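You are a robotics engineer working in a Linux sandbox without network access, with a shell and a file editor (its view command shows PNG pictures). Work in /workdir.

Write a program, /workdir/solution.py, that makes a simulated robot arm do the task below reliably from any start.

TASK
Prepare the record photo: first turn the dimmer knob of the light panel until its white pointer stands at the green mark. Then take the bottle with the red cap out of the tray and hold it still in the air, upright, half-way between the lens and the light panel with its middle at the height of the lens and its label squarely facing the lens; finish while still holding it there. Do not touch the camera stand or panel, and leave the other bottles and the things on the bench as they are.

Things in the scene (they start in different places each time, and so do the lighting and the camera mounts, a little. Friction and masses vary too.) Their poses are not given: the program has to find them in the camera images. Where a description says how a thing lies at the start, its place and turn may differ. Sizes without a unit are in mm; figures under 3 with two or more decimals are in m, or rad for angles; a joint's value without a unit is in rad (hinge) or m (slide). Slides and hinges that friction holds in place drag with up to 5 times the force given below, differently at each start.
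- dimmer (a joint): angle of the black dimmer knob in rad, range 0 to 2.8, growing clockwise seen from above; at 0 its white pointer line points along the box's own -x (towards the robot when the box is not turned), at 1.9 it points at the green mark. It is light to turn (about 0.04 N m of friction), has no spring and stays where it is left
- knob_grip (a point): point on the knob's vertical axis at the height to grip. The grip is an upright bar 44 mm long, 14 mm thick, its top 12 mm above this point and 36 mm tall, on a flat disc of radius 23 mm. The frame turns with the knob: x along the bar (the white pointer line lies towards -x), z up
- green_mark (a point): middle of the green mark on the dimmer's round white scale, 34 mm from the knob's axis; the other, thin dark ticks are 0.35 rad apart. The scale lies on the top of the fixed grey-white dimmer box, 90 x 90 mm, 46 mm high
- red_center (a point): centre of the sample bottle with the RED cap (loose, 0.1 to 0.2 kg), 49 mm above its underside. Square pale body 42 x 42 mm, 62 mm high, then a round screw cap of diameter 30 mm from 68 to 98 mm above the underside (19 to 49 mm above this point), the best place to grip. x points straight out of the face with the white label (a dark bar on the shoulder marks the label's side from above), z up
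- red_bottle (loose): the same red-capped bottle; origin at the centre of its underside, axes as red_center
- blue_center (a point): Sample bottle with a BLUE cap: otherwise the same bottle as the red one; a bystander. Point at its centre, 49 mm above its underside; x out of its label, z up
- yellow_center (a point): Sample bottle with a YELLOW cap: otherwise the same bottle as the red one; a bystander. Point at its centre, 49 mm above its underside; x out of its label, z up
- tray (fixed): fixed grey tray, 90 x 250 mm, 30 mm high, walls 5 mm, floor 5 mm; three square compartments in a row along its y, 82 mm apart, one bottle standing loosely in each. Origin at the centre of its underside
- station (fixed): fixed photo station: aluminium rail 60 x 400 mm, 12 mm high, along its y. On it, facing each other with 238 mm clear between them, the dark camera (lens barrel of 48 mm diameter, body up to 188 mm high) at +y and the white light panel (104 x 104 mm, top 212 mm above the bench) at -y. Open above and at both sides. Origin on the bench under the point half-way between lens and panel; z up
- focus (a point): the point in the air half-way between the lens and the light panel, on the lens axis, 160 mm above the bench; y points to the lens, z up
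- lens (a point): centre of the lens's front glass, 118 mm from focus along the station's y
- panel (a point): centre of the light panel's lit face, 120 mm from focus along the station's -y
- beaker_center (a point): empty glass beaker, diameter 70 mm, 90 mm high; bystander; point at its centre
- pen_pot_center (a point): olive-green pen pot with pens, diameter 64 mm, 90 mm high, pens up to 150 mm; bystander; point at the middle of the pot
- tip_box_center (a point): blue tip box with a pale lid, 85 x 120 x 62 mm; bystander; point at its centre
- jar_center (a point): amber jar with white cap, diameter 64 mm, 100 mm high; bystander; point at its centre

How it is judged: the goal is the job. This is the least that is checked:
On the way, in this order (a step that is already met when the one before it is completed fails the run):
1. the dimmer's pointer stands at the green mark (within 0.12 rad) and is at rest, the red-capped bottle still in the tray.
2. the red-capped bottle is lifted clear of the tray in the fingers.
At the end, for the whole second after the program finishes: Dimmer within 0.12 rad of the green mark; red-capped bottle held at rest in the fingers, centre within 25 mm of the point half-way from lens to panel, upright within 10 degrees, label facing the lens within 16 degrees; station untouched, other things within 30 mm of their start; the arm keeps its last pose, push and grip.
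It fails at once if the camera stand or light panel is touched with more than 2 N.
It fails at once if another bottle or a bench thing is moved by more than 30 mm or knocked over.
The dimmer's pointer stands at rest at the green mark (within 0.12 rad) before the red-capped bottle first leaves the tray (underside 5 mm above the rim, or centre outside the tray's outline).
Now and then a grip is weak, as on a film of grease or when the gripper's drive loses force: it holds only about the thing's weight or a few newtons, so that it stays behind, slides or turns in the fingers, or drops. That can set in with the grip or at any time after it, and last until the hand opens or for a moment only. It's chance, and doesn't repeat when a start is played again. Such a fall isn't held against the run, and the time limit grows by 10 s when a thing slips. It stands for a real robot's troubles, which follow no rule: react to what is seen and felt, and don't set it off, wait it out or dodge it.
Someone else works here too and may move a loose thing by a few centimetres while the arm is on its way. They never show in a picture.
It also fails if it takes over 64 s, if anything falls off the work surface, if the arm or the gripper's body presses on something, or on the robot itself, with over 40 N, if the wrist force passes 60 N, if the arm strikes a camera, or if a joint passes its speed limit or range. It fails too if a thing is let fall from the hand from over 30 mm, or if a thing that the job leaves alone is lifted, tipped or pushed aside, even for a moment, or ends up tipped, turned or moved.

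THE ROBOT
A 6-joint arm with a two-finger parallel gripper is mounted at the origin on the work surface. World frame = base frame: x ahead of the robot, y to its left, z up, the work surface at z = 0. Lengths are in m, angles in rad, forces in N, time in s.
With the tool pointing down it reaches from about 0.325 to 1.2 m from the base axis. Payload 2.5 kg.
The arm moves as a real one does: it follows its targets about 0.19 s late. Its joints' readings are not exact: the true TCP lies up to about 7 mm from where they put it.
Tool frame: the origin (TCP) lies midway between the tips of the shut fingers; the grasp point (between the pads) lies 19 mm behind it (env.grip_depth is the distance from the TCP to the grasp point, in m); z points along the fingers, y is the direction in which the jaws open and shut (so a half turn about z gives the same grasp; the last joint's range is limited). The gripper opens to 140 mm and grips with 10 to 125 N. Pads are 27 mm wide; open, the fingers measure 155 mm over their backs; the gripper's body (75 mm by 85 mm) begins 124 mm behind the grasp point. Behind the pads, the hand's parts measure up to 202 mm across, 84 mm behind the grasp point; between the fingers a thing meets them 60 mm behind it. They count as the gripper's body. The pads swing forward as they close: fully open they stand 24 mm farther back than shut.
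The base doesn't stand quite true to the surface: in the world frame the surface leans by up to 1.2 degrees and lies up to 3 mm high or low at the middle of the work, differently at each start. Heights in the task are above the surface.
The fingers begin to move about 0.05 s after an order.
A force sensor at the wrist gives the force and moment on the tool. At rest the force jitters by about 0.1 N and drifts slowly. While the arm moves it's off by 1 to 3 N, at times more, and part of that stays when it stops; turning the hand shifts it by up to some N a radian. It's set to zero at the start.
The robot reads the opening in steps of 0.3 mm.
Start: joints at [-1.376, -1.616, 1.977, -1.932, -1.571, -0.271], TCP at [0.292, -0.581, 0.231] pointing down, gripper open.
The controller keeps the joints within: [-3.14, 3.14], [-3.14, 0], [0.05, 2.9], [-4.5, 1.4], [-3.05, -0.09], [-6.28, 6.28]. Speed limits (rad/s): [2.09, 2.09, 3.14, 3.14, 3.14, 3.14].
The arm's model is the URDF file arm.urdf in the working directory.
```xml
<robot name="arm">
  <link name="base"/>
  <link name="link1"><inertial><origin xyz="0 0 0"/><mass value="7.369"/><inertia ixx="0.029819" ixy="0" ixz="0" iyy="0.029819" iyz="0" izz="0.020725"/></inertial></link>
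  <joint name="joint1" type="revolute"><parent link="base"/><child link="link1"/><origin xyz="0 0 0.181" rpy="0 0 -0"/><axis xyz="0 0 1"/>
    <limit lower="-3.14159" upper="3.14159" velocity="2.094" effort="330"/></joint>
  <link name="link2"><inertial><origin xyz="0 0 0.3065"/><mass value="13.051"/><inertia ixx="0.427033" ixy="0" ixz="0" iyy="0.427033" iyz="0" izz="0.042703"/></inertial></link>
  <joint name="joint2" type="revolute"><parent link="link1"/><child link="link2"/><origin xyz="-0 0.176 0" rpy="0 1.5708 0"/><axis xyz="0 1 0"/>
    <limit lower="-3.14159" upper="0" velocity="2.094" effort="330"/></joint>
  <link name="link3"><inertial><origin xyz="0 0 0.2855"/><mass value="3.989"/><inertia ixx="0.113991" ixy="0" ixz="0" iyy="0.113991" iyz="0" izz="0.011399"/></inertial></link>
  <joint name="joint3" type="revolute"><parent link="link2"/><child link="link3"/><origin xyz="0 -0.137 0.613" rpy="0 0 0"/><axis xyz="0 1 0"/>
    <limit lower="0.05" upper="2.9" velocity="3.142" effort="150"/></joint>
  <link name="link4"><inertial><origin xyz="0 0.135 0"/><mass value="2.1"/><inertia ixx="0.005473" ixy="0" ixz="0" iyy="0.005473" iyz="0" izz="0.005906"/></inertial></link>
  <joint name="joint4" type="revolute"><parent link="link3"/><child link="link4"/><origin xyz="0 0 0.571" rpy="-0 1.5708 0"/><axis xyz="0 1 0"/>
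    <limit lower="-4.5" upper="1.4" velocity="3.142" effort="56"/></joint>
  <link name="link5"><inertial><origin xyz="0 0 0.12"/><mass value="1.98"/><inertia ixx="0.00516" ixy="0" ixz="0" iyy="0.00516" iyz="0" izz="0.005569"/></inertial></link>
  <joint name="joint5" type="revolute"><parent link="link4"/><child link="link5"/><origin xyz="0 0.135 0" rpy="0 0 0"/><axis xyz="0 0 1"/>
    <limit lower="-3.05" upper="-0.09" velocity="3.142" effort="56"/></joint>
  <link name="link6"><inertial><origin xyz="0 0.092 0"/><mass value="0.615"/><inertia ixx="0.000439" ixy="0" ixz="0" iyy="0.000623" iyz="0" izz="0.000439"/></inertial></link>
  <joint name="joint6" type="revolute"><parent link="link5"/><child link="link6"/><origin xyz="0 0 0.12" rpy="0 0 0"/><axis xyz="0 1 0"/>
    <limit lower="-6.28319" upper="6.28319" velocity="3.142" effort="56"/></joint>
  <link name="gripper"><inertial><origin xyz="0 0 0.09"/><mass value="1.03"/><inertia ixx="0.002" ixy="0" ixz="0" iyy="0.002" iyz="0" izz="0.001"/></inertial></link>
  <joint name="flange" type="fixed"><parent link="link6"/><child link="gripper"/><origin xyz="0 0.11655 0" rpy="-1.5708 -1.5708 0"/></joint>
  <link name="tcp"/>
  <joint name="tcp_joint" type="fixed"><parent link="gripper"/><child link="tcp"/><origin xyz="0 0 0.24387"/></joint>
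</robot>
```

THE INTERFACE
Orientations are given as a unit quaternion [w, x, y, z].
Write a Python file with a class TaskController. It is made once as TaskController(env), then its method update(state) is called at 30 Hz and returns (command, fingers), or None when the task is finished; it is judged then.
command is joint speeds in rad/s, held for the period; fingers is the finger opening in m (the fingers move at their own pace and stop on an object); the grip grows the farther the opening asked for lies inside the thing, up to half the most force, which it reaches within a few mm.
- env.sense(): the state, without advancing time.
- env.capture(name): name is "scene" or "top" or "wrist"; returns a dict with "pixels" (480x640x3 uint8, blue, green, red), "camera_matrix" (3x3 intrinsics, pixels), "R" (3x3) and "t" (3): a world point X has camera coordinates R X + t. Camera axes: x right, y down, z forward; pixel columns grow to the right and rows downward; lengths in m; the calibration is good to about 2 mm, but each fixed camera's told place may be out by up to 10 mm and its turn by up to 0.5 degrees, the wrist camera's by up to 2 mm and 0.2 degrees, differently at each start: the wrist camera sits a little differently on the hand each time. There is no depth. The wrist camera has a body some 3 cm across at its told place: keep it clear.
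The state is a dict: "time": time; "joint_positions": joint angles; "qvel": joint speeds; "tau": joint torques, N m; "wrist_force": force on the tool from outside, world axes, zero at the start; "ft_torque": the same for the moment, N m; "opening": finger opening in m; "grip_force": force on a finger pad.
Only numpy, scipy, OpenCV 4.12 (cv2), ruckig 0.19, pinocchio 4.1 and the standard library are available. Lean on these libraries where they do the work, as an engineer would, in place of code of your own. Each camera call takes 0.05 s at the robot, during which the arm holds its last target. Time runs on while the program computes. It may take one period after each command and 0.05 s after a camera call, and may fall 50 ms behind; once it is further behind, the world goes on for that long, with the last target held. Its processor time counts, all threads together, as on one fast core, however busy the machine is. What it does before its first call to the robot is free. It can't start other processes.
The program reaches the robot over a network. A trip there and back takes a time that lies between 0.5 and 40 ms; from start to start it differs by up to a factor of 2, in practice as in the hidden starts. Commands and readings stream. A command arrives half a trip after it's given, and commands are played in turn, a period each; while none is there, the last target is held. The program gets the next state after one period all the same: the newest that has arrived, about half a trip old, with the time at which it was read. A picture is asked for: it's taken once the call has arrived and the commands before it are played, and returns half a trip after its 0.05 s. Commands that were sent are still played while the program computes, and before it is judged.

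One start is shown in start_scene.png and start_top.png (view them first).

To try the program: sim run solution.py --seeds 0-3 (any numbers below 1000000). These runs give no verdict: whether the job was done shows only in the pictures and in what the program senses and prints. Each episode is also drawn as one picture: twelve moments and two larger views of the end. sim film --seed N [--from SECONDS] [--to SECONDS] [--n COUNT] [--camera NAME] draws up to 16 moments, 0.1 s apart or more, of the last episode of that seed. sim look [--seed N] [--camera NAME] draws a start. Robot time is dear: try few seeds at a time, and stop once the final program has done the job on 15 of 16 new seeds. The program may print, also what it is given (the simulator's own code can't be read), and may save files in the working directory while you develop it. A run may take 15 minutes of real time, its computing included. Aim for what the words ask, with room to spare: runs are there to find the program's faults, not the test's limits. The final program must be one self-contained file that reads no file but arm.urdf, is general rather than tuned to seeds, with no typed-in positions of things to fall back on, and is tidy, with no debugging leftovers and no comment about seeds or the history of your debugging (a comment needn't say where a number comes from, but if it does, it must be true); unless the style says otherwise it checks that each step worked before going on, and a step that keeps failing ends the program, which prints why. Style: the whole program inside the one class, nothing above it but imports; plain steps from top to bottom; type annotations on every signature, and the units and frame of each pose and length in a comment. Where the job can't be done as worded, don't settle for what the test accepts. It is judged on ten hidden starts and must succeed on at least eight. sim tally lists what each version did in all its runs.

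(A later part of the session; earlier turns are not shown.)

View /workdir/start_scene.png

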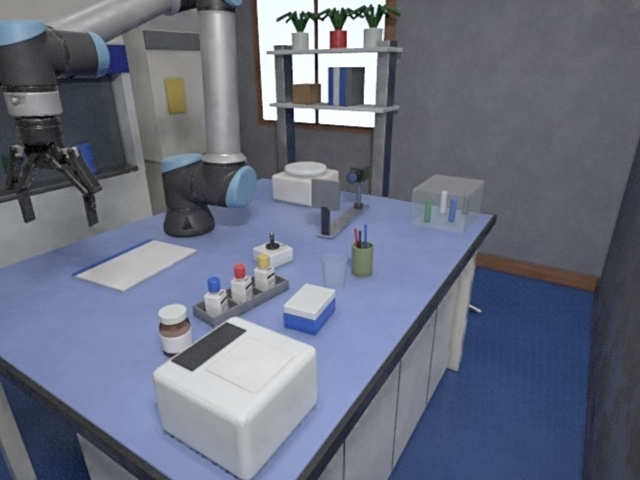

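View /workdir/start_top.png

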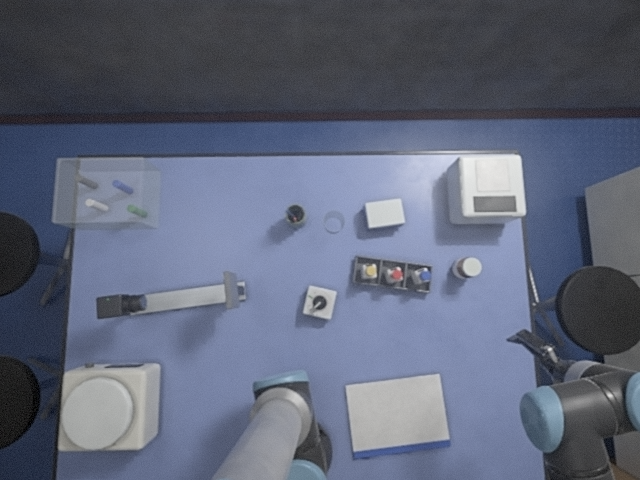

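```bash
cd /workdir; python - <<'E'
s=open('solution.py').read()
def between(a,b,new):
    global s
    i=s.index(a); j=s.index(b,i); s=s[:i]+new+s[j:]
def rep(a,b):
    global s
    assert a in s,a
    s=s.replace(a,b)
between("    KNOB_TOP =","    # Weights on",'''    MARK_ANGLE = 1.9  # rad, the dimmer's angle at the green mark
    KNOB_TOP = 0.088  # m above the dimmer box's underside
    CAP_TOP = 0.098  # m above the bottle's underside
    CAP_GRIP = 0.072  # m above the bottle's underside: TCP height when the cap is gripped
    BOTTLE_MIDDLE = 0.049  # m above the bottle's underside
    FOCUS_Z = 0.160  # m above the station's origin
    CAP_OPEN = 0.046  # m, opening that passes over the cap and between its neighbours
    CAP_SHUT = 0.020  # m, opening asked for to grip the cap firmly

''')
between("        mark = np.pi","        self.station_shape",'''        self.box_shape = [  # box, the knob's disc, green mark
            self.block((-0.045, 0.045), (-0.045, 0.045), (0.0, 0.046), self.GREY),
            self.cylinder(0.023, (0.047, 0.052), self.DARK),
            self.block((0.028, 0.040), (-0.0025, 0.0025), (0.047, 0.047), self.GREEN,
                       yaw=np.pi - self.MARK_ANGLE),
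        ]
        self.pointer_shape = [
            self.block((-0.022, 0.002), (-0.0015, 0.0015), (self.KNOB_TOP,) * 2, self.WHITE,
                       sides="SEN"),
        ]
        self.bar_shape = [  # the dark bar on the bottle's shoulder
            self.block((0.0155, 0.0195), (-0.011, 0.011), (0.0625, 0.0625), self.DARK),
        ]
        self.bottle_shape = [  # cap, body, bar
            self.cylinder(0.0148, (self.CAP_TOP,) * 2, self.RED),
            self.block((-0.0207, 0.0207), (-0.0207, 0.0207), (0.002, 0.060), self.PALE),
            *self.bar_shape,
        ]
        self.lying_shape = [  # cap and body; origin under the bottle's middle, x to the cap
            self.block((0.019, 0.049), (-0.015, 0.015), (0.021, 0.021), self.RED),
            self.block((-0.049, 0.013), (-0.0207, 0.0207), (0.002, 0.040), self.PALE, sides="SNW"),
        ]
''')
between("        self.station = pin.SE3.Id","    def update",'''        self.home = pin.SE3.Identity()  # world: the first tool pose, out of the top camera's way
        self.mount = pin.SE3.Identity()  # tool frame: the wrist camera's pose
        self.station = pin.SE3.Identity()  # world
        self.dimmer = np.zeros(3)  # m, world
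        self.pen_pot = np.zeros(3)  # m, world
        self.bare_spots = np.zeros((0, 3))  # m, world: where the bottle could be put down
        self.steps = self.job()

''')
between("    def job(self)","    def turn_knob",'''    def job(self) -> Steps:
        self.joints = np.array(self.state["joint_positions"])
        self.home = self.hand()
        shot = self.env.capture("wrist")
        self.mount = self.home.actInv(pin.SE3(shot["R"], shot["t"]).inverse())

        # 1. Find everything roughly in the fixed cameras.
        top, scene = self.capture("top"), self.capture("scene")
        station = self.spot_station(top)  # world
        self.dimmer = self.spot_dimmer(top, self.WORK_AREA)
        self.pen_pot = self.spot_pen_pot(top, scene)
        self.bare_spots = self.spot_bare_bench(top)
        cap = self.spot_cap(top, self.WORK_AREA, self.CAP_TOP)  # m, world
        if cap is None:
            raise RuntimeError("no red cap shows in the top camera")

        # 2. Measure the station: it is both the goal and the thing to keep clear of.
        yield from self.measure_station(station)

        # 3. Turn the dimmer to the green mark.
        yield from self.set_dimmer()

        # 4. Fetch the bottle and hold it at the focus; start over if it slips.
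        for _ in range(self.TRIES + 1):
            bottle, lying = yield from self.find_bottle(cap)  # world
            if np.linalg.norm((bottle.translation - self.dimmer)[:2]) < 0.05 + 0.1 * lying:
                self.knocked = True
            if lying:
                yield from self.stand_bottle_up(bottle)
            else:
                held = yield from self.pick_bottle(bottle)  # tool frame
                if held is not None and (yield from self.present_bottle(held)):
                    self.report("the bottle is held still at the focus, its label to the lens")
                    return
            cap = self.hand().translation
            yield from self.let_go()
        raise RuntimeError("the bottle could not be held at the focus")

    def report(self, news: str) -> None:
        print(f"{self.state['time']:.1f} s: {news}")

    def log(self, *a: Any) -> None:
        pass

    # ---------------------------------------------------------------- station and dimmer

    def measure_station(self, rough: pin.SE3) -> Steps:
        """Fix the station's pose from two wrist pictures; rough is its pose seen from above."""
        self.opening = self.CAP_OPEN
        yield from self.rise()
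        views = []
        for eye in ([0.0, 0.08, 0.65], [0.06, -0.01, 0.65]):  # m, station frame
            views.append((yield from self.look_from(rough.act(np.array(eye)), self.yaw_of(rough))))
        guess, _ = self.scan(views[0], self.station_shape, rough, 0.045, 0.005,
                             np.linspace(-0.045, 0.045, 7), 5)
        self.station, support = self.fit(views, self.station_shape, guess, 0.02, 0.01)
        self.log("station", self.station, support)
        if np.mean(support) < 0.35:
            raise RuntimeError("the photo station does not show clearly in the wrist pictures")

    def set_dimmer(self) -> Steps:
        """Turn the knob until a picture shows its pointer at the green mark."""
        yaw = self.yaw_of(self.hand())
        aside = yield from self.look_from(np.r_[self.dimmer[:2] + [0.0, 0.08], 0.50], yaw)
        centre = self.spot_dimmer(aside, self.around(self.dimmer, 0.05))  # m, world
        self.pen_pot += centre - self.dimmer  # the top camera's error is much the same for both
        self.dimmer = centre
        eye = np.r_[centre[:2], 0.475]  # m, world
        views = [aside, (yield from self.look_from(eye, yaw))]
        box = self.upright(np.r_[centre[:2], 0.0], 0.0)  # world
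        for tries_left in range(self.TRIES, -1, -1):
            box, _ = self.scan(views[-1], self.box_shape, box, 0.006, 0.002, self.ALL_ROUND, 2)
            box, support = self.fit(views, self.box_shape, box, 0.01, 0.005)
            self.log("box", box, support)
            knob, _ = self.scan(views[-1], self.pointer_shape, box, 0.001, 0.001,
                                self.ALL_ROUND, 2)  # world
            knob, pointer_support = self.fit(views[-1:], self.pointer_shape, knob, 0.0003, 0.001)
            self.log("knob", knob, pointer_support)
            if np.mean(support) < 0.4 or pointer_support[0] < 0.5:
                raise RuntimeError("the dimmer does not show clearly in the wrist picture")
            # The dimmer's angle grows clockwise, and is 0 when knob and box are turned alike.
            excess = self.wrap(self.yaw_of(box) - self.yaw_of(knob) - self.MARK_ANGLE)
            self.report(f"the dimmer's pointer is {excess:+.3f} rad from the green mark")
            if abs(excess) < 0.04:
                return
            if tries_left:
                yield from self.turn_knob(box, self.yaw_of(knob), excess)
                views = [(yield from self.look_from(eye, self.yaw_of(self.hand())))]
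        raise RuntimeError("the dimmer knob will not turn to the green mark")

''')
between("        self.opening = width + 0.018\n        yield from self.move(self.tool(np.r_[tip","    # ---------------------------------------------------------------- clearance",'''        self.opening = width + 0.018
        yield from self.move(self.tool(np.r_[tip[:2], self.TRAVEL_Z], yaw, lean))
        yield from self.wait(0.15)
        yield from self.move(self.tool(tip + [0, 0, 0.03], yaw, lean), 0.3)
        if (yield from self.feel_to(self.tool(tip, yaw, lean), 0.05)):
            # The knob is fixed, so the hand gives way sideways while it shuts and turns.
            rest_force = np.array(self.state["wrist_force"])  # N, world
            self.opening = width + 0.007
            yield from self.wait(0.1)
            for opening in np.linspace(width + 0.007, width - 0.003, 21):
                self.opening = opening
                yield self.command(self.give_way(self.hand(), rest_force))
            start = self.hand().rotation
            for share in np.r_[self.profile(abs(turn) / 0.8, 2.5), np.ones(12)]:
                pose = pin.SE3(pin.rpy.rpyToMatrix(0.0, 0.0, turn * share) @ start,
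                               self.hand().translation)
                yield self.command(self.give_way(pose, rest_force))
            self.opening = width + 0.018
            yield from self.wait(0.25)
        yield from self.rise()

    # ---------------------------------------------------------------- the bottle

    def find_bottle(self, near: np.ndarray) -> Steps:
        """Look straight down on the bottle, last known near this place (m, world). Returns its
        pose and whether it lies on its side; if so the pose is that of lying_shape."""
        self.opening = self.CAP_OPEN
        for _ in range(self.TRIES):
            view = yield from self.look_from(np.r_[near[:2], 0.475], self.yaw_of(self.hand()))
            cap = self.spot_cap(view, self.around(near, 0.15), 0.06)  # m, world
            if cap is None:
                yield from self.move(
                    pin.SE3(self.home.rotation, np.r_[self.home.translation[:2], self.TRAVEL_Z]))
                yield from self.wait(0.3)
                cap = self.spot_cap(self.capture("top"), self.WORK_AREA, 0.06)
                if cap is None:
                    raise RuntimeError("the red-capped bottle is nowhere to be seen")
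            elif np.linalg.norm((cap - near)[:2]) < 0.02:
                standing, standing_score = self.see_standing(view, cap, self.station.translation[2])
                lying, lying_score = self.see_lying(view, cap)
                if max(standing_score, lying_score) > 0.3:
                    return (lying, True) if lying_score > standing_score else (standing, False)
            near = cap
        raise RuntimeError("the red-capped bottle neither stands nor lies flat")

    def see_standing(self, view: View, near: np.ndarray, floor: float) -> tuple[pin.SE3, float]:
        """Pose and score of a bottle that stands near a place, on about floor (m, world)."""
        cap = self.spot_cap(view, self.around(near, 0.06), floor + self.CAP_TOP)  # m, world
        if cap is None:
            return pin.SE3.Identity(), 0.0
        guess, _ = self.scan(view, self.bottle_shape, self.upright(np.r_[cap[:2], floor], 0.0),
                             0.0045, 0.0015, self.ALL_ROUND, 2)
        bottle, support = self.fit([view], self.bottle_shape, guess, 0.008, 0.005)
        score = self.contrast(view, self.bottle_shape, [bottle], 2)[0]
        self.log("standing", bottle, support, score)
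        return bottle, score

    def see_lying(self, view: View, cap: np.ndarray) -> tuple[pin.SE3, float]:
        """Pose and score of a bottle that lies with its cap at cap (m, world)."""
        floor = np.r_[cap[:2], self.station.translation[2]]  # m, world
        poses = [self.upright(floor, yaw) * self.upright([-0.034, 0, 0], 0.0)
                 for yaw in self.ALL_ROUND]
        guess = poses[self.contrast(view, self.lying_shape, poses, 5).argmax()]
        guess, _ = self.scan(view, self.lying_shape, guess, 0.008, 0.002,
                             np.linspace(-0.2, 0.2, 9), 2)
        bottle, support = self.fit([view], self.lying_shape, guess, 0.005, 0.02)
        score = self.contrast(view, self.lying_shape, [bottle], 2)[0]
        self.log("lying", bottle, support, score)
        return bottle, score

    def cap_grip(self, bottle: pin.SE3, above: float) -> pin.SE3:
        """Tool pose this far (m) above the grip on the cap of the bottle at its pose. The wrist
        camera faces the label as far as the tall things allow, so as to see the dark bar."""
        tip = bottle.act(np.array([0.0, 0.0, self.CAP_GRIP]))  # m, world
        yaw = max(self.yaw_of(bottle) + np.array([0, 0.3, -0.3, 0.6, -0.6, 0.9, -0.9]),
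                  key=lambda a: min(self.hand_room(self.tool(tip, a), self.CAP_OPEN), self.ROOM))
        room = self.hand_room(self.tool(tip, yaw), self.CAP_OPEN)
        self.log("cap room", room, yaw - self.yaw_of(bottle))
        if room < 0.003:
            raise RuntimeError("there is no room for the hand at the bottle")
        return self.tool(tip + [0.0, 0.0, above], yaw)

    def pick_bottle(self, bottle: pin.SE3) -> Steps:
        """Grip the bottle at this pose by its cap. Returns its pose in the tool frame, or None
        if it is not in the fingers."""
        yield from self.move(self.cap_grip(bottle, self.TRAVEL_Z - self.CAP_GRIP))
        yield from self.move(self.cap_grip(bottle, 0.05), 0.3)
        view = yield from self.look()  # someone may have moved it meanwhile
        bottle, score = self.see_standing(view, bottle.translation, bottle.translation[2])
        if score < 0.3:
            return None
        yield from self.move(self.cap_grip(bottle, 0.035), 0.1)
        if not (yield from self.feel_to(self.cap_grip(bottle, 0.0), 0.05)):
            return None
        bottle, score = self.see_standing(self.capture("wrist"), bottle.translation,
                                          bottle.translation[2])
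        held = self.hand().actInv(bottle)  # tool frame
        self.log("bottom", held)
        if score < 0.3 or np.abs(held.translation[:2]).max() > 0.006:
            return None
        self.opening = 0.034
        yield from self.wait(0.1)
        self.opening = self.CAP_SHUT
        yield from self.wait(0.35)
        return None if self.hand_empty() else self.see_held(held)

    def see_held(self, expected: pin.SE3) -> pin.SE3 | None:
        """The bottle's pose in the tool frame by its dark bar, or None if the bar is not near
        where the pose expected (tool frame) puts it."""
        view = self.capture("wrist")
        bottle, support = self.fit([view], self.bar_shape, view["hand"] * expected, 1e-5, 1e-4)
        self.log("held", view["hand"].actInv(bottle), support, self.state["grip_force"])
        return view["hand"].actInv(bottle) if support[0] > 0.5 else None

    def hand_empty(self) -> bool:
        return self.state["opening"] < self.opening + 0.002

    def grip_sound(self, held: pin.SE3) -> bool:
        """Whether the grip is firm and the bottle still at its pose held in the tool frame."""
        if self.hand_empty() or self.state["grip_force"] < 20:
            return False
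        now = self.see_held(held)  # tool frame
        if now is None:
            return False
        moved = held.actInv(now)  # bottle frame
        return bool(np.linalg.norm(moved.translation) < 0.0015 and abs(self.yaw_of(moved)) < 0.06)

    def present_bottle(self, held: pin.SE3) -> Steps:
        """Carry the bottle, at the pose held in the tool frame, to the focus and return True.
        If it slips on the way, put it down and return False."""
        focus = self.station.act(np.array([0.0, 0.0, self.FOCUS_Z]))  # m, world
        bottle = self.upright(focus - [0, 0, self.BOTTLE_MIDDLE],
                              self.yaw_of(self.station) + np.pi / 2)  # world: label to the lens
        goal = bottle * held.inverse()  # world
        goal = self.tool(goal.translation, self.yaw_of(goal))
        start = self.hand()
        route = self.route(goal)
        legs = [(self.raised(start, 0.012), 0.05), (route[0], 0.2), (route[1], 0.3),
                (route[2], 0.3), (goal, 0.1), (goal, 0.1)]  # tool pose and speed (m/s)
        for pose, speed in legs:
            yield from self.move(pose, speed, self.hand_empty)
            yield from self.wait(0.25 if speed < 0.2 else 0.0)
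            if not self.grip_sound(held):
                break
        else:
            return True

        if self.hand_empty():
            self.report("the bottle has dropped from the fingers")
            return False
        self.report("the bottle is slipping: putting it down to grip it again")
        if np.linalg.norm((self.hand().translation - start.translation)[:2]) > 0.005:
            spot = self.bare_spots_near(self.hand().translation)[0]  # m, world
            start = self.tool(spot + [0, 0, self.CAP_GRIP], self.yaw_of(self.hand()))
            for pose in self.route(start)[1:]:
                if not (yield from self.move(pose, 0.25, self.hand_empty)):
                    return False
        if self.hand().translation[2] > start.translation[2] + 0.035:
            yield from self.move(self.raised(start, 0.035), 0.2)
        yield from self.feel_to(self.raised(start, -0.002), 0.025)
        return False

    def stand_bottle_up(self, lying: pin.SE3) -> Steps:
        """Grip the body of the bottle lying at this pose, the hand leaning over its cap, then
        tip the hand a quarter turn the other way and put the bottle on a bare spot."""
        self.report("the bottle lies on its side: standing it up")
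        self.opening = 0.064
        tip = lying.act(np.array([-0.018, 0.0, 0.022]))  # m, world: 31 mm from the bottle's base
        yaw = self.yaw_of(lying)
        lean = max((0.75, 0.5, 0.25), key=lambda a: self.arm_room(self.tool(tip, yaw, a)))
        grip = self.tool(tip, yaw, lean)
        places = [self.tool(spot + [0, 0, 0.031], yaw + turn, lean - np.pi / 2)
                  for spot in self.bare_spots_near(tip)[:60:12]
                  for turn in (0, 0.8, -0.8, 1.6, -1.6, 2.4, -2.4)]
        place = max(places, key=self.arm_room)
        self.log("stand", grip, self.arm_room(grip), place, self.arm_room(place))
        if min(self.arm_room(grip), self.arm_room(place)) < 0.003:
            raise RuntimeError("there is no room for the hand to stand the bottle up")

        yield from self.move(self.raised(grip, self.TRAVEL_Z))
        yield from self.move(self.raised(grip, 0.045), 0.3)
        yield from self.feel_to(grip, 0.04)
        self.opening = 0.032
        yield from self.wait(0.5)
        half_way = self.tool((tip + place.translation) / 2, self.yaw_of(place))
        for pose in (grip, half_way, place):
            if not (yield from self.move(self.raised(pose, self.TRAVEL_Z), 0.35, self.hand_empty)):
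                return
        yield from self.move(self.raised(place, 0.02), 0.3)
        yield from self.feel_to(self.raised(place, -0.012), 0.025)

    def let_go(self) -> Steps:
        """Open the fingers a little wider than what they hold and rise."""
        self.opening = max(self.CAP_OPEN, self.state["opening"] + 0.018)
        yield from self.wait(0.4)
        yield from self.rise()

''')
rep('''    def room(self, points''','''    def route(self, goal: pin.SE3) -> list[pin.SE3]:
        """Three tool poses that take the hanging bottle up, round the tall things and to above
        the tool pose goal. It stays low, yet passes over the other bottles."""
        start = self.hand()
        height = self.station.translation[2] + self.CAP_GRIP + 0.135  # m, world
        first, last = np.r_[start.translation[:2], height], np.r_[goal.translation[:2], height]
        grid = np.mgrid[-0.3:0.31:0.025, -0.3:0.31:0.025, 0:1].reshape(3, -1).T
        vias = (first + last) / 2 + grid  # m, world
        share = np.linspace(0.04, 1, 25)[:, None, None]
        paths = np.concatenate([first + share * (vias - first), last + share * (vias - last)])
        room = self.room(paths - [0, 0, self.CAP_GRIP]).min(axis=0) - 0.03  # m, round the bottle
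        reach = np.linalg.norm(vias[:, :2], axis=1)
        to_knob = np.linalg.norm((paths - self.dimmer)[..., :2], axis=2).min(axis=0)
        outward, onward = (np.linalg.norm(vias - end, axis=1) for end in (first, last))
        cost = (outward + onward + 100 * np.maximum(0.03 - room, 0) + 10 * (reach < self.MIN_REACH)
                + 3 * np.maximum(0.08 - to_knob, 0))  # a dropped bottle could turn the knob
        best = cost.argmin()
        self.log("via", vias[best], room[best], to_knob[best])
        if room[best] < 0.005:
            raise RuntimeError("there is no free way to carry the bottle")
        yaw = self.yaw_of(start) + (self.wrap(self.yaw_of(goal) - self.yaw_of(start))
                                    * outward[best] / (outward[best] + onward[best] + 1e-6))
        return [pin.SE3(start.rotation, first), self.tool(vias[best], yaw),
                pin.SE3(goal.rotation, last)]

    def bare_spots_near(self, place: np.ndarray) -> np.ndarray:
        """Bare spots of the bench (m, world) with room for the hand, nearest to place first."""
        spots = self.bare_spots + [0, 0, self.station.translation[2]]
        spots = spots[self.room(spots) > 0.1]
        if len(spots) == 0:
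            raise RuntimeError("there is no bare spot on the bench for the bottle")
        return spots[np.linalg.norm(spots - place, axis=1).argsort()]

    def room(self, points''')
rep('''    @staticmethod
    def hand_pieces''','''    def arm_room(self, pose: pin.SE3) -> float:
        """Clearance (m, ROOM at most) of hand, wrist camera and wrist at a leaning tool pose."""
        try:
            self.forward(self.solve(pose, self.joints))
        except RuntimeError:
            return -1.0
        wrist = np.array([self.arm_data.oMi[joint].translation for joint in (4, 5, 6)])  # m, world
        balls = np.vstack([wrist, pose.act(np.array([0.0, 0.0, -0.27])),
                           pose.act(self.mount.translation)])  # m, world
        radii = np.array([0.075, 0.075, 0.075, 0.055, 0.02])  # m
        over_low_things = balls[:, 2] - 0.08
        return min(self.ROOM, self.hand_room(pose, self.opening),
                   (np.minimum(self.room(balls), over_low_things) - radii).min())

    @staticmethod
    def hand_pieces''')
between("    def spot_cap","    @staticmethod\n    def plan_view",'''    def spot_cap(self, view: View, area: tuple[float, ...], height: float) -> np.ndarray | None:
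        """Place (m, world) of the red cap, taken to be at height (m, world), if it shows."""
        image, to_world = self.plan_view(view, area, height)
        blue, green, red = np.moveaxis(image, 2, 0)
        redness = (red - np.maximum(blue, green) - np.maximum(green - blue, 0)) / (red + 30)
        place, score = self.peak(self.ring_mean(np.maximum(redness, 0), 0.0, 0.015), to_world)
        self.log("spot cap", place, score)
        return place if score > view["least_red"] else None

    def spot_pen_pot(self, top: View, scene: View) -> np.ndarray:
        """Place (m, world) of what is a lone dark disc from above and olive from the side."""
        blue, green, red = np.moveaxis(self.plan_view(scene, self.WORK_AREA, 0.04)[0], 2, 0)
        olive = np.clip(6 * (green - blue) / (green + 10), 0, 1) * (green > red)
        image, to_world = self.plan_view(top, self.WORK_AREA, 0.09)
        thing = self.off_bench(image)
        dark = thing * np.clip(2 - 2 * image[..., 0] / np.median(image[..., 0]), 0, 1)
        place, score = self.peak(self.ring_mean(dark + olive, 0.0, 0.03)
                                 - self.ring_mean(thing, 0.045, 0.06), to_world)
        self.log("spot pot", place, score)
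        return place

    def spot_bare_bench(self, top: View) -> np.ndarray:
        """Places (m, world) within reach that have nothing but bench for 80 mm round."""
        image, to_world = self.plan_view(top, self.WORK_AREA, 0.0)
        detail = np.abs(image - cv2.GaussianBlur(image, (0, 0), 4)).max(axis=2)  # finds glass too
        bare = (self.off_bench(image) < 0.9) & (detail < 8)
        distance = 0.002 * cv2.distanceTransform(np.pad(bare, 1).astype(np.uint8), cv2.DIST_L2, 5)
        rows, columns = np.nonzero(distance[1:-1:10, 1:-1:10] > 0.08)
        spots = np.c_[10 * columns, 10 * rows, np.ones(len(rows))] @ to_world.T
        return spots[np.linalg.norm(spots, axis=1) > self.MIN_REACH + 0.08]

    @staticmethod
    def off_bench(image: np.ndarray) -> np.ndarray:
        """0 where a picture is as blue as the bench, up to 1 where it is not blue at all."""
        return np.clip(1.2 - 4 * (image[..., 0] - image[..., 2]) / (image[..., 0] + 10), 0, 1)

''')
rep("borderMode=cv2.BORDER_REPLICATE)","borderValue=(128, 128, 128))")
between("    def capture(self","    def rise",'''    def capture(self, name: str) -> View:
        """A picture with the camera's place "eye" (m, world) and the mask "clear" of what the
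        fingers leave free. A wrist picture also has "hand", the tool pose at that moment."""
        shot = self.env.capture(name)
        camera = pin.SE3(shot["R"], shot["t"]).inverse()  # world
        view = {"image": cv2.GaussianBlur(shot["pixels"].astype(np.float32), (0, 0), 0.7),
                "projection": shot["camera_matrix"] @ np.c_[shot["R"], shot["t"]],
                "eye": camera.translation,
                "least_red": 0.2 if name == "wrist" else 0.08,  # the cap is pale from afar
                "clear": np.ones(shot["pixels"].shape[:2], np.float32)}
        if name == "wrist":
            view["hand"] = camera * self.mount.inverse()
            for piece in self.hand_pieces(self.state["opening"], 2)[:4]:
                corners = self.project(view, np.array([view["hand"].act(p) for p in piece]))
                hull = cv2.convexHull(corners.astype(np.int32))
                cv2.fillConvexPoly(view["clear"], hull, 0.0)
                cv2.polylines(view["clear"], [hull], True, 0.0, 9)
        return view

    def look(self) -> Steps:
        """Return a wrist picture taken once the arm has come to rest."""
        yield from self.settle()
        return self.capture("wrist")

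    def look_from(self, eye: np.ndarray, yaw: float) -> Steps:
        """Return a wrist picture taken from eye (m, world), the tool pointing down at yaw."""
        offset = self.tool(np.zeros(3), yaw).act(self.mount.translation)  # m, world
        yield from self.move(self.tool(eye - offset, yaw))
        return (yield from self.look())

    # ---------------------------------------------------------------- motion

    def move(self, goal: pin.SE3, speed: float = 0.5,
             stop: Callable[[], bool] | None = None) -> Steps:
        """Take the tool straight to the pose goal at up to speed (m/s) and return True, or
        return False as soon as stop() holds."""
        start = self.hand()
        shift = goal.translation - start.translation  # m, world
        turn = pin.log3(goal.rotation @ start.rotation.T)  # rad, world
        if abs(self.joints[5] - turn[2]) > 5.3 and abs(turn[2]) > 0.9 * np.linalg.norm(turn):
            turn *= 1 - 2 * np.pi / np.linalg.norm(turn)  # the other way spares the last joint

        def pose_at(share: float) -> pin.SE3:
            return pin.SE3(pin.exp3(turn * share) @ start.rotation,
                           start.translation + shift * share)

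        path = [self.joints]
        for share in np.linspace(0, 1, 21)[1:]:
            path.append(self.solve(pose_at(share), path[-1]))
        joint_time = 20 * (np.abs(np.diff(path, axis=0)) / self.arm.velocityLimit).max() / 0.6
        duration = max(np.linalg.norm(shift) / speed, joint_time)  # s, at full speed
        for share in self.profile(duration, 3.0 if speed > 0.1 else 6.0):
            if stop is not None and stop():
                return False
            yield self.command(pose_at(share))
        return True

    def feel_to(self, goal: pin.SE3, speed: float) -> Steps:
        """Creep to the tool pose goal at speed (m/s) and return True, or stay where the hand
        meets something and return False."""
        yield from self.wait(0.2)
        rest_force = np.array(self.state["wrist_force"])  # N, world

        def touching() -> bool:
            return bool(np.linalg.norm(self.state["wrist_force"] - rest_force) > 5)

        if (yield from self.move(goal, speed, touching)) and (yield from self.settle(touching)):
            return True
        self.log("touch", self.state["wrist_force"] - rest_force, self.forward(self.state["joint_positions"]))
        # The target runs ahead of the arm: take it back to where the arm is.
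        yield self.command(self.forward(np.array(self.state["joint_positions"])))
        yield from self.settle()
        return False

    def settle(self, stop: Callable[[], bool] | None = None) -> Steps:
        """Wait for the arm to reach its target and return True, or False as soon as stop()."""
        for _ in range(20):
            if stop is not None and stop():
                return False
            if np.abs(self.state["joint_positions"] - self.joints).max() < 0.001:
                break
            yield np.zeros(6), self.opening
        return True

''')
between("        pose = self.hand()\n        if pose.translation[2] < self.TRAVEL_Z","    def wait",'''        shortfall = self.TRAVEL_Z - self.hand().translation[2]
        if shortfall > 0:
            yield from self.move(self.raised(self.hand(), shortfall), 0.35)
            yield from self.wait(0.1)

''')
rep("3e-4 * push","4e-4 * push")
rep("for _ in range(12):\n            error","for _ in range(20):\n            error")
rep("joints = joints + np.linalg.solve(jacobian, error)","step = np.linalg.solve(jacobian, error)\n            joints = joints + step / max(1.0, np.abs(step).max() / 0.4)")
rep('''    @staticmethod
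    def upright(''','''    @staticmethod
    def raised(pose: pin.SE3, height: float) -> pin.SE3:
        """The pose moved up by height (m)."""
        return pin.SE3(pose.rotation, pose.translation + [0.0, 0.0, height])

    @staticmethod
    def upright(''')
rep("    WORK_AREA =","    ALL_ROUND = np.arange(0, 2 * np.pi, 0.05)  # rad\n    WORK_AREA =")
open('solution.py','w').write(s)
E
bash go.sh 17; bash go.sh 4; python ov.py
```

View /workdir/m0.png

```text
seed 17: ran (30.58 s, 0.68 s of it while the program computed)
  peaks (forces smoothed over 0.04 s; joint_speed as a share of its limit): {'wrist_N': 24.94, 'joint_speed': 0.58}
  printed:
    d/run_1799216897645.pkl
      0.0 [v1] top station xyz[565.1 202.1   0. ] rpy[ 0.   0.  -2.5] [0.151 0.27  0.13  0.104 0.697 0.134 0.182 0.135]
      0.0 [v1] spot dimmer [0.454 0.032 0.052] 0.524
      0.0 [v1] spot pot [0.73  0.052 0.09 ] 0.642
      0.0 [v1] spot cap [ 0.404 -0.4    0.098] 0.258
      4.7 [v3] station xyz[571.3 195.7   2.1] rpy[ 0.3 -0.  -2.7] [0.766 0.933 0.7   0.562]
      6.1 [v4] spot dimmer [0.466 0.028 0.052] 0.730
      7.1 [v5] box xyz[464.1  31.5  -3.4] rpy[ 3.1 -0.  10.1] [0.875 0.738 0.85 ]
      7.1 [v5] knob xyz[463.9  33.   -3.4] rpy[  1.7   2.6 -47.3] [1.]
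    7.1 s: the dimmer's pointer is -0.897 rad from the green mark
      7.1 [v5] grip 0.020 0.745 -0.200 0.044 [0.    0.004 0.    0.    0.    0.02  0.004 0.    0.    0.02 ]
      15.9 [v6] box xyz[464.   31.7  -5.6] rpy[ 3.1 -0.  10.2] [1.    0.825 0.875]
      15.9 [v6] knob xyz[463.5  32.7  -5.6] rpy[ -1.    2.9 -98.9] [1.]
    15.9 s: the dimmer's pointer is +0.005 rad from the green mark
      17.8 [v7] spot cap [ 0.42  -0.406  0.06 ] 0.480
      17.8 [v7] spot cap [ 0.418 -0.404  0.1  ] 0.437
      17.8 [v7] standing xyz[ 419.5 -403.7   -3.4] rpy[ 0.6 -0.2 -4.7] [0.975 1.    0.75 ] 0.886
      17.8 [v7] lying xyz[ 415.5 -372.    29.9] rpy[  0.   -0.1 -82.1] [0.475 0.094] 0.308
      17.8 [v7] cap room 0.402 0.000
      18.7 [v7] cap room 0.402 0.000
      19.9 [v8] spot cap [ 0.417 -0.406  0.095] 0.455
      19.9 [v8] standing xyz[ 417.9 -402.7   -5.1] rpy[ 1.2 -0.2 -5.1] [0.95  0.771 0.975] 0.761
      19.9 [v8] cap room 0.402 0.000
      20.5 [v8] cap room 0.402 0.000
      21.9 [v9] spot cap [ 0.418 -0.405  0.093] 0.480
      21.9 [v9] standing xyz[ 417.4 -402.9   -4.5] rpy[ 1.1 -0.  -4.5] [0.95  0.727 0.95 ] 0.627
      21.9 [v9] bottom xyz[-0.2 -1.3 71.4] rpy[-178.9    0.    -0.5]
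      22.5 [v10] held xyz[ 0.1 -1.2 71.4] rpy[-178.9    0.    -0.2] [1.] 60.972
      22.5 [v10] via [0.369 0.07  0.209] 0.040 0.087
      23.4 [v11] held xyz[ 0.1 -0.8 71.4] rpy[-178.9    0.    -0.6] [1.] 61.073
      24.5 [v12] held xyz[ 0.1 -0.9 71.4] rpy[-178.9    0.    -0.5] [1.] 61.089
      26.6 [v13] held xyz[ 0.3 -1.  71.4] rpy[-178.9    0.    -0. ] [1.] 61.068
      28.0 [v14] held xyz[ 0.1 -1.  71.4] rpy[-178.9    0.    -0.4] [1.] 61.078
      28.9 [v15] held xyz[ 0.2 -0.7 71.4] rpy[-178.9    0.    -1.3] [1.] 61.075
      29.2 [v16] held xyz[ 0.1 -1.1 71.4] rpy[-178.9    0.    -0.2] [1.] 61.075
    29.2 s: the bottle is held still at the focus, its label to the lens
seed 17 drawn, picture: /workdir/pics/film_7_17.png
1 run
seed 4: ran (30.15 s, 0.64 s of it while the program computed)
  peaks (forces smoothed over 0.04 s; joint_speed as a share of its limit): {'wrist_N': 11.59, 'joint_speed': 0.58}
  printed:
    d/run_1799216948718.pkl
      0.0 [v1] top station xyz[630.  172.1   0. ] rpy[  0.    0.  -10.2] [0.685 0.225 0.282 0.18  0.133 0.105 0.087 0.116]
      0.0 [v1] spot dimmer [0.484 0.054 0.052] 0.624
      0.0 [v1] spot pot [0.722 0.034 0.09 ] 0.847
      0.0 [v1] spot cap [ 0.646 -0.224  0.098] 0.277
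      4.6 [v3] station xyz[629.3 173.5  -4.1] rpy[-0.4  1.2 -8.9] [0.969 0.983 0.733 0.488]
      5.9 [v4] spot dimmer [0.486 0.054 0.052] 0.508
      7.0 [v5] box xyz[484.   54.8  -4.3] rpy[  0.1   0.1 -11.8] [0.85  0.85  0.875]
      7.0 [v5] knob xyz[484.8  54.8  -4.3] rpy[ -0.1   0.1 -74.7] [1.]
    7.0 s: the dimmer's pointer is -0.802 rad from the green mark
      7.0 [v5] grip 0.020 0.266 0.000 0.044 [0.012 0.02  0.008 0.    0.001 0.02  0.008 0.    0.001 0.02 ]
      15.4 [v6] box xyz[483.5  54.9  -6. ] rpy[  0.1   0.2 -12. ] [0.975 0.825 0.85 ]
      15.4 [v6] knob xyz[484.2  54.7  -6. ] rpy[  -0.2    0.  -120.6] [1.]
    15.4 s: the dimmer's pointer is -0.005 rad from the green mark
      17.0 [v7] spot cap [ 0.654 -0.224  0.06 ] 0.435
      17.0 [v7] spot cap [ 0.652 -0.224  0.094] 0.414
      17.0 [v7] standing xyz[ 651.8 -223.7   -1.1] rpy[ 0.4 -0.  35.9] [1.   1.   0.95] 0.843
      17.0 [v7] lying xyz[ 653.9 -190.8   32.5] rpy[  0.1  -0.  -92.1] [0.5   0.438] 0.519
      17.0 [v7] cap room 0.178 0.000
      18.2 [v7] cap room 0.178 0.000
      19.5 [v8] spot cap [ 0.652 -0.226  0.097] 0.411
      19.5 [v8] standing xyz[ 651.  -224.8   -1.3] rpy[ 0.3  0.2 36.4] [0.975 0.789 0.875] 0.750
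      19.5 [v8] cap room 0.180 0.000
      20.1 [v8] cap room 0.180 0.000
      21.5 [v9] spot cap [ 0.653 -0.225  0.097] 0.394
      21.5 [v9] standing xyz[ 650.8 -225.2   -1.1] rpy[ 0.2  0.2 36.8] [0.975 0.727 0.575] 0.649
      21.5 [v9] bottom xyz[-0.7 -0.2 71.7] rpy[-179.8   -0.2   -0.4]
      22.1 [v10] held xyz[-0.   0.2 71.7] rpy[-179.8   -0.2   -0.4] [1.] 61.308
      22.1 [v10] via [0.917 0.099 0.203] 0.036 0.196
      23.0 [v11] held xyz[-0.1  0.1 71.7] rpy[-179.8   -0.2   -0.1] [1.] 61.067
      24.1 [v12] held xyz[-0.1  0.3 71.7] rpy[-179.8   -0.2   -0.1] [1.] 61.082
      26.0 [v13] held xyz[-0.1  0.3 71.7] rpy[-179.8   -0.2   -0.1] [1.] 61.067
      27.5 [v14] held xyz[-0.1  0.3 71.7] rpy[-179.8   -0.2   -0.1] [1.] 61.081
      28.4 [v15] held xyz[-0.1  0.4 71.7] rpy[-179.8   -0.2   -0.3] [1.] 61.077
      28.8 [v16] held xyz[-0.1  0.4 71.7] rpy[-179.8   -0.2   -0.2] [1.] 61.076
    28.8 s: the bottle is held still at the focus, its label to the lens
seed 4 drawn, picture: /workdir/pics/film_8_4.png
1 run
d/run_1799216993620.pkl
```

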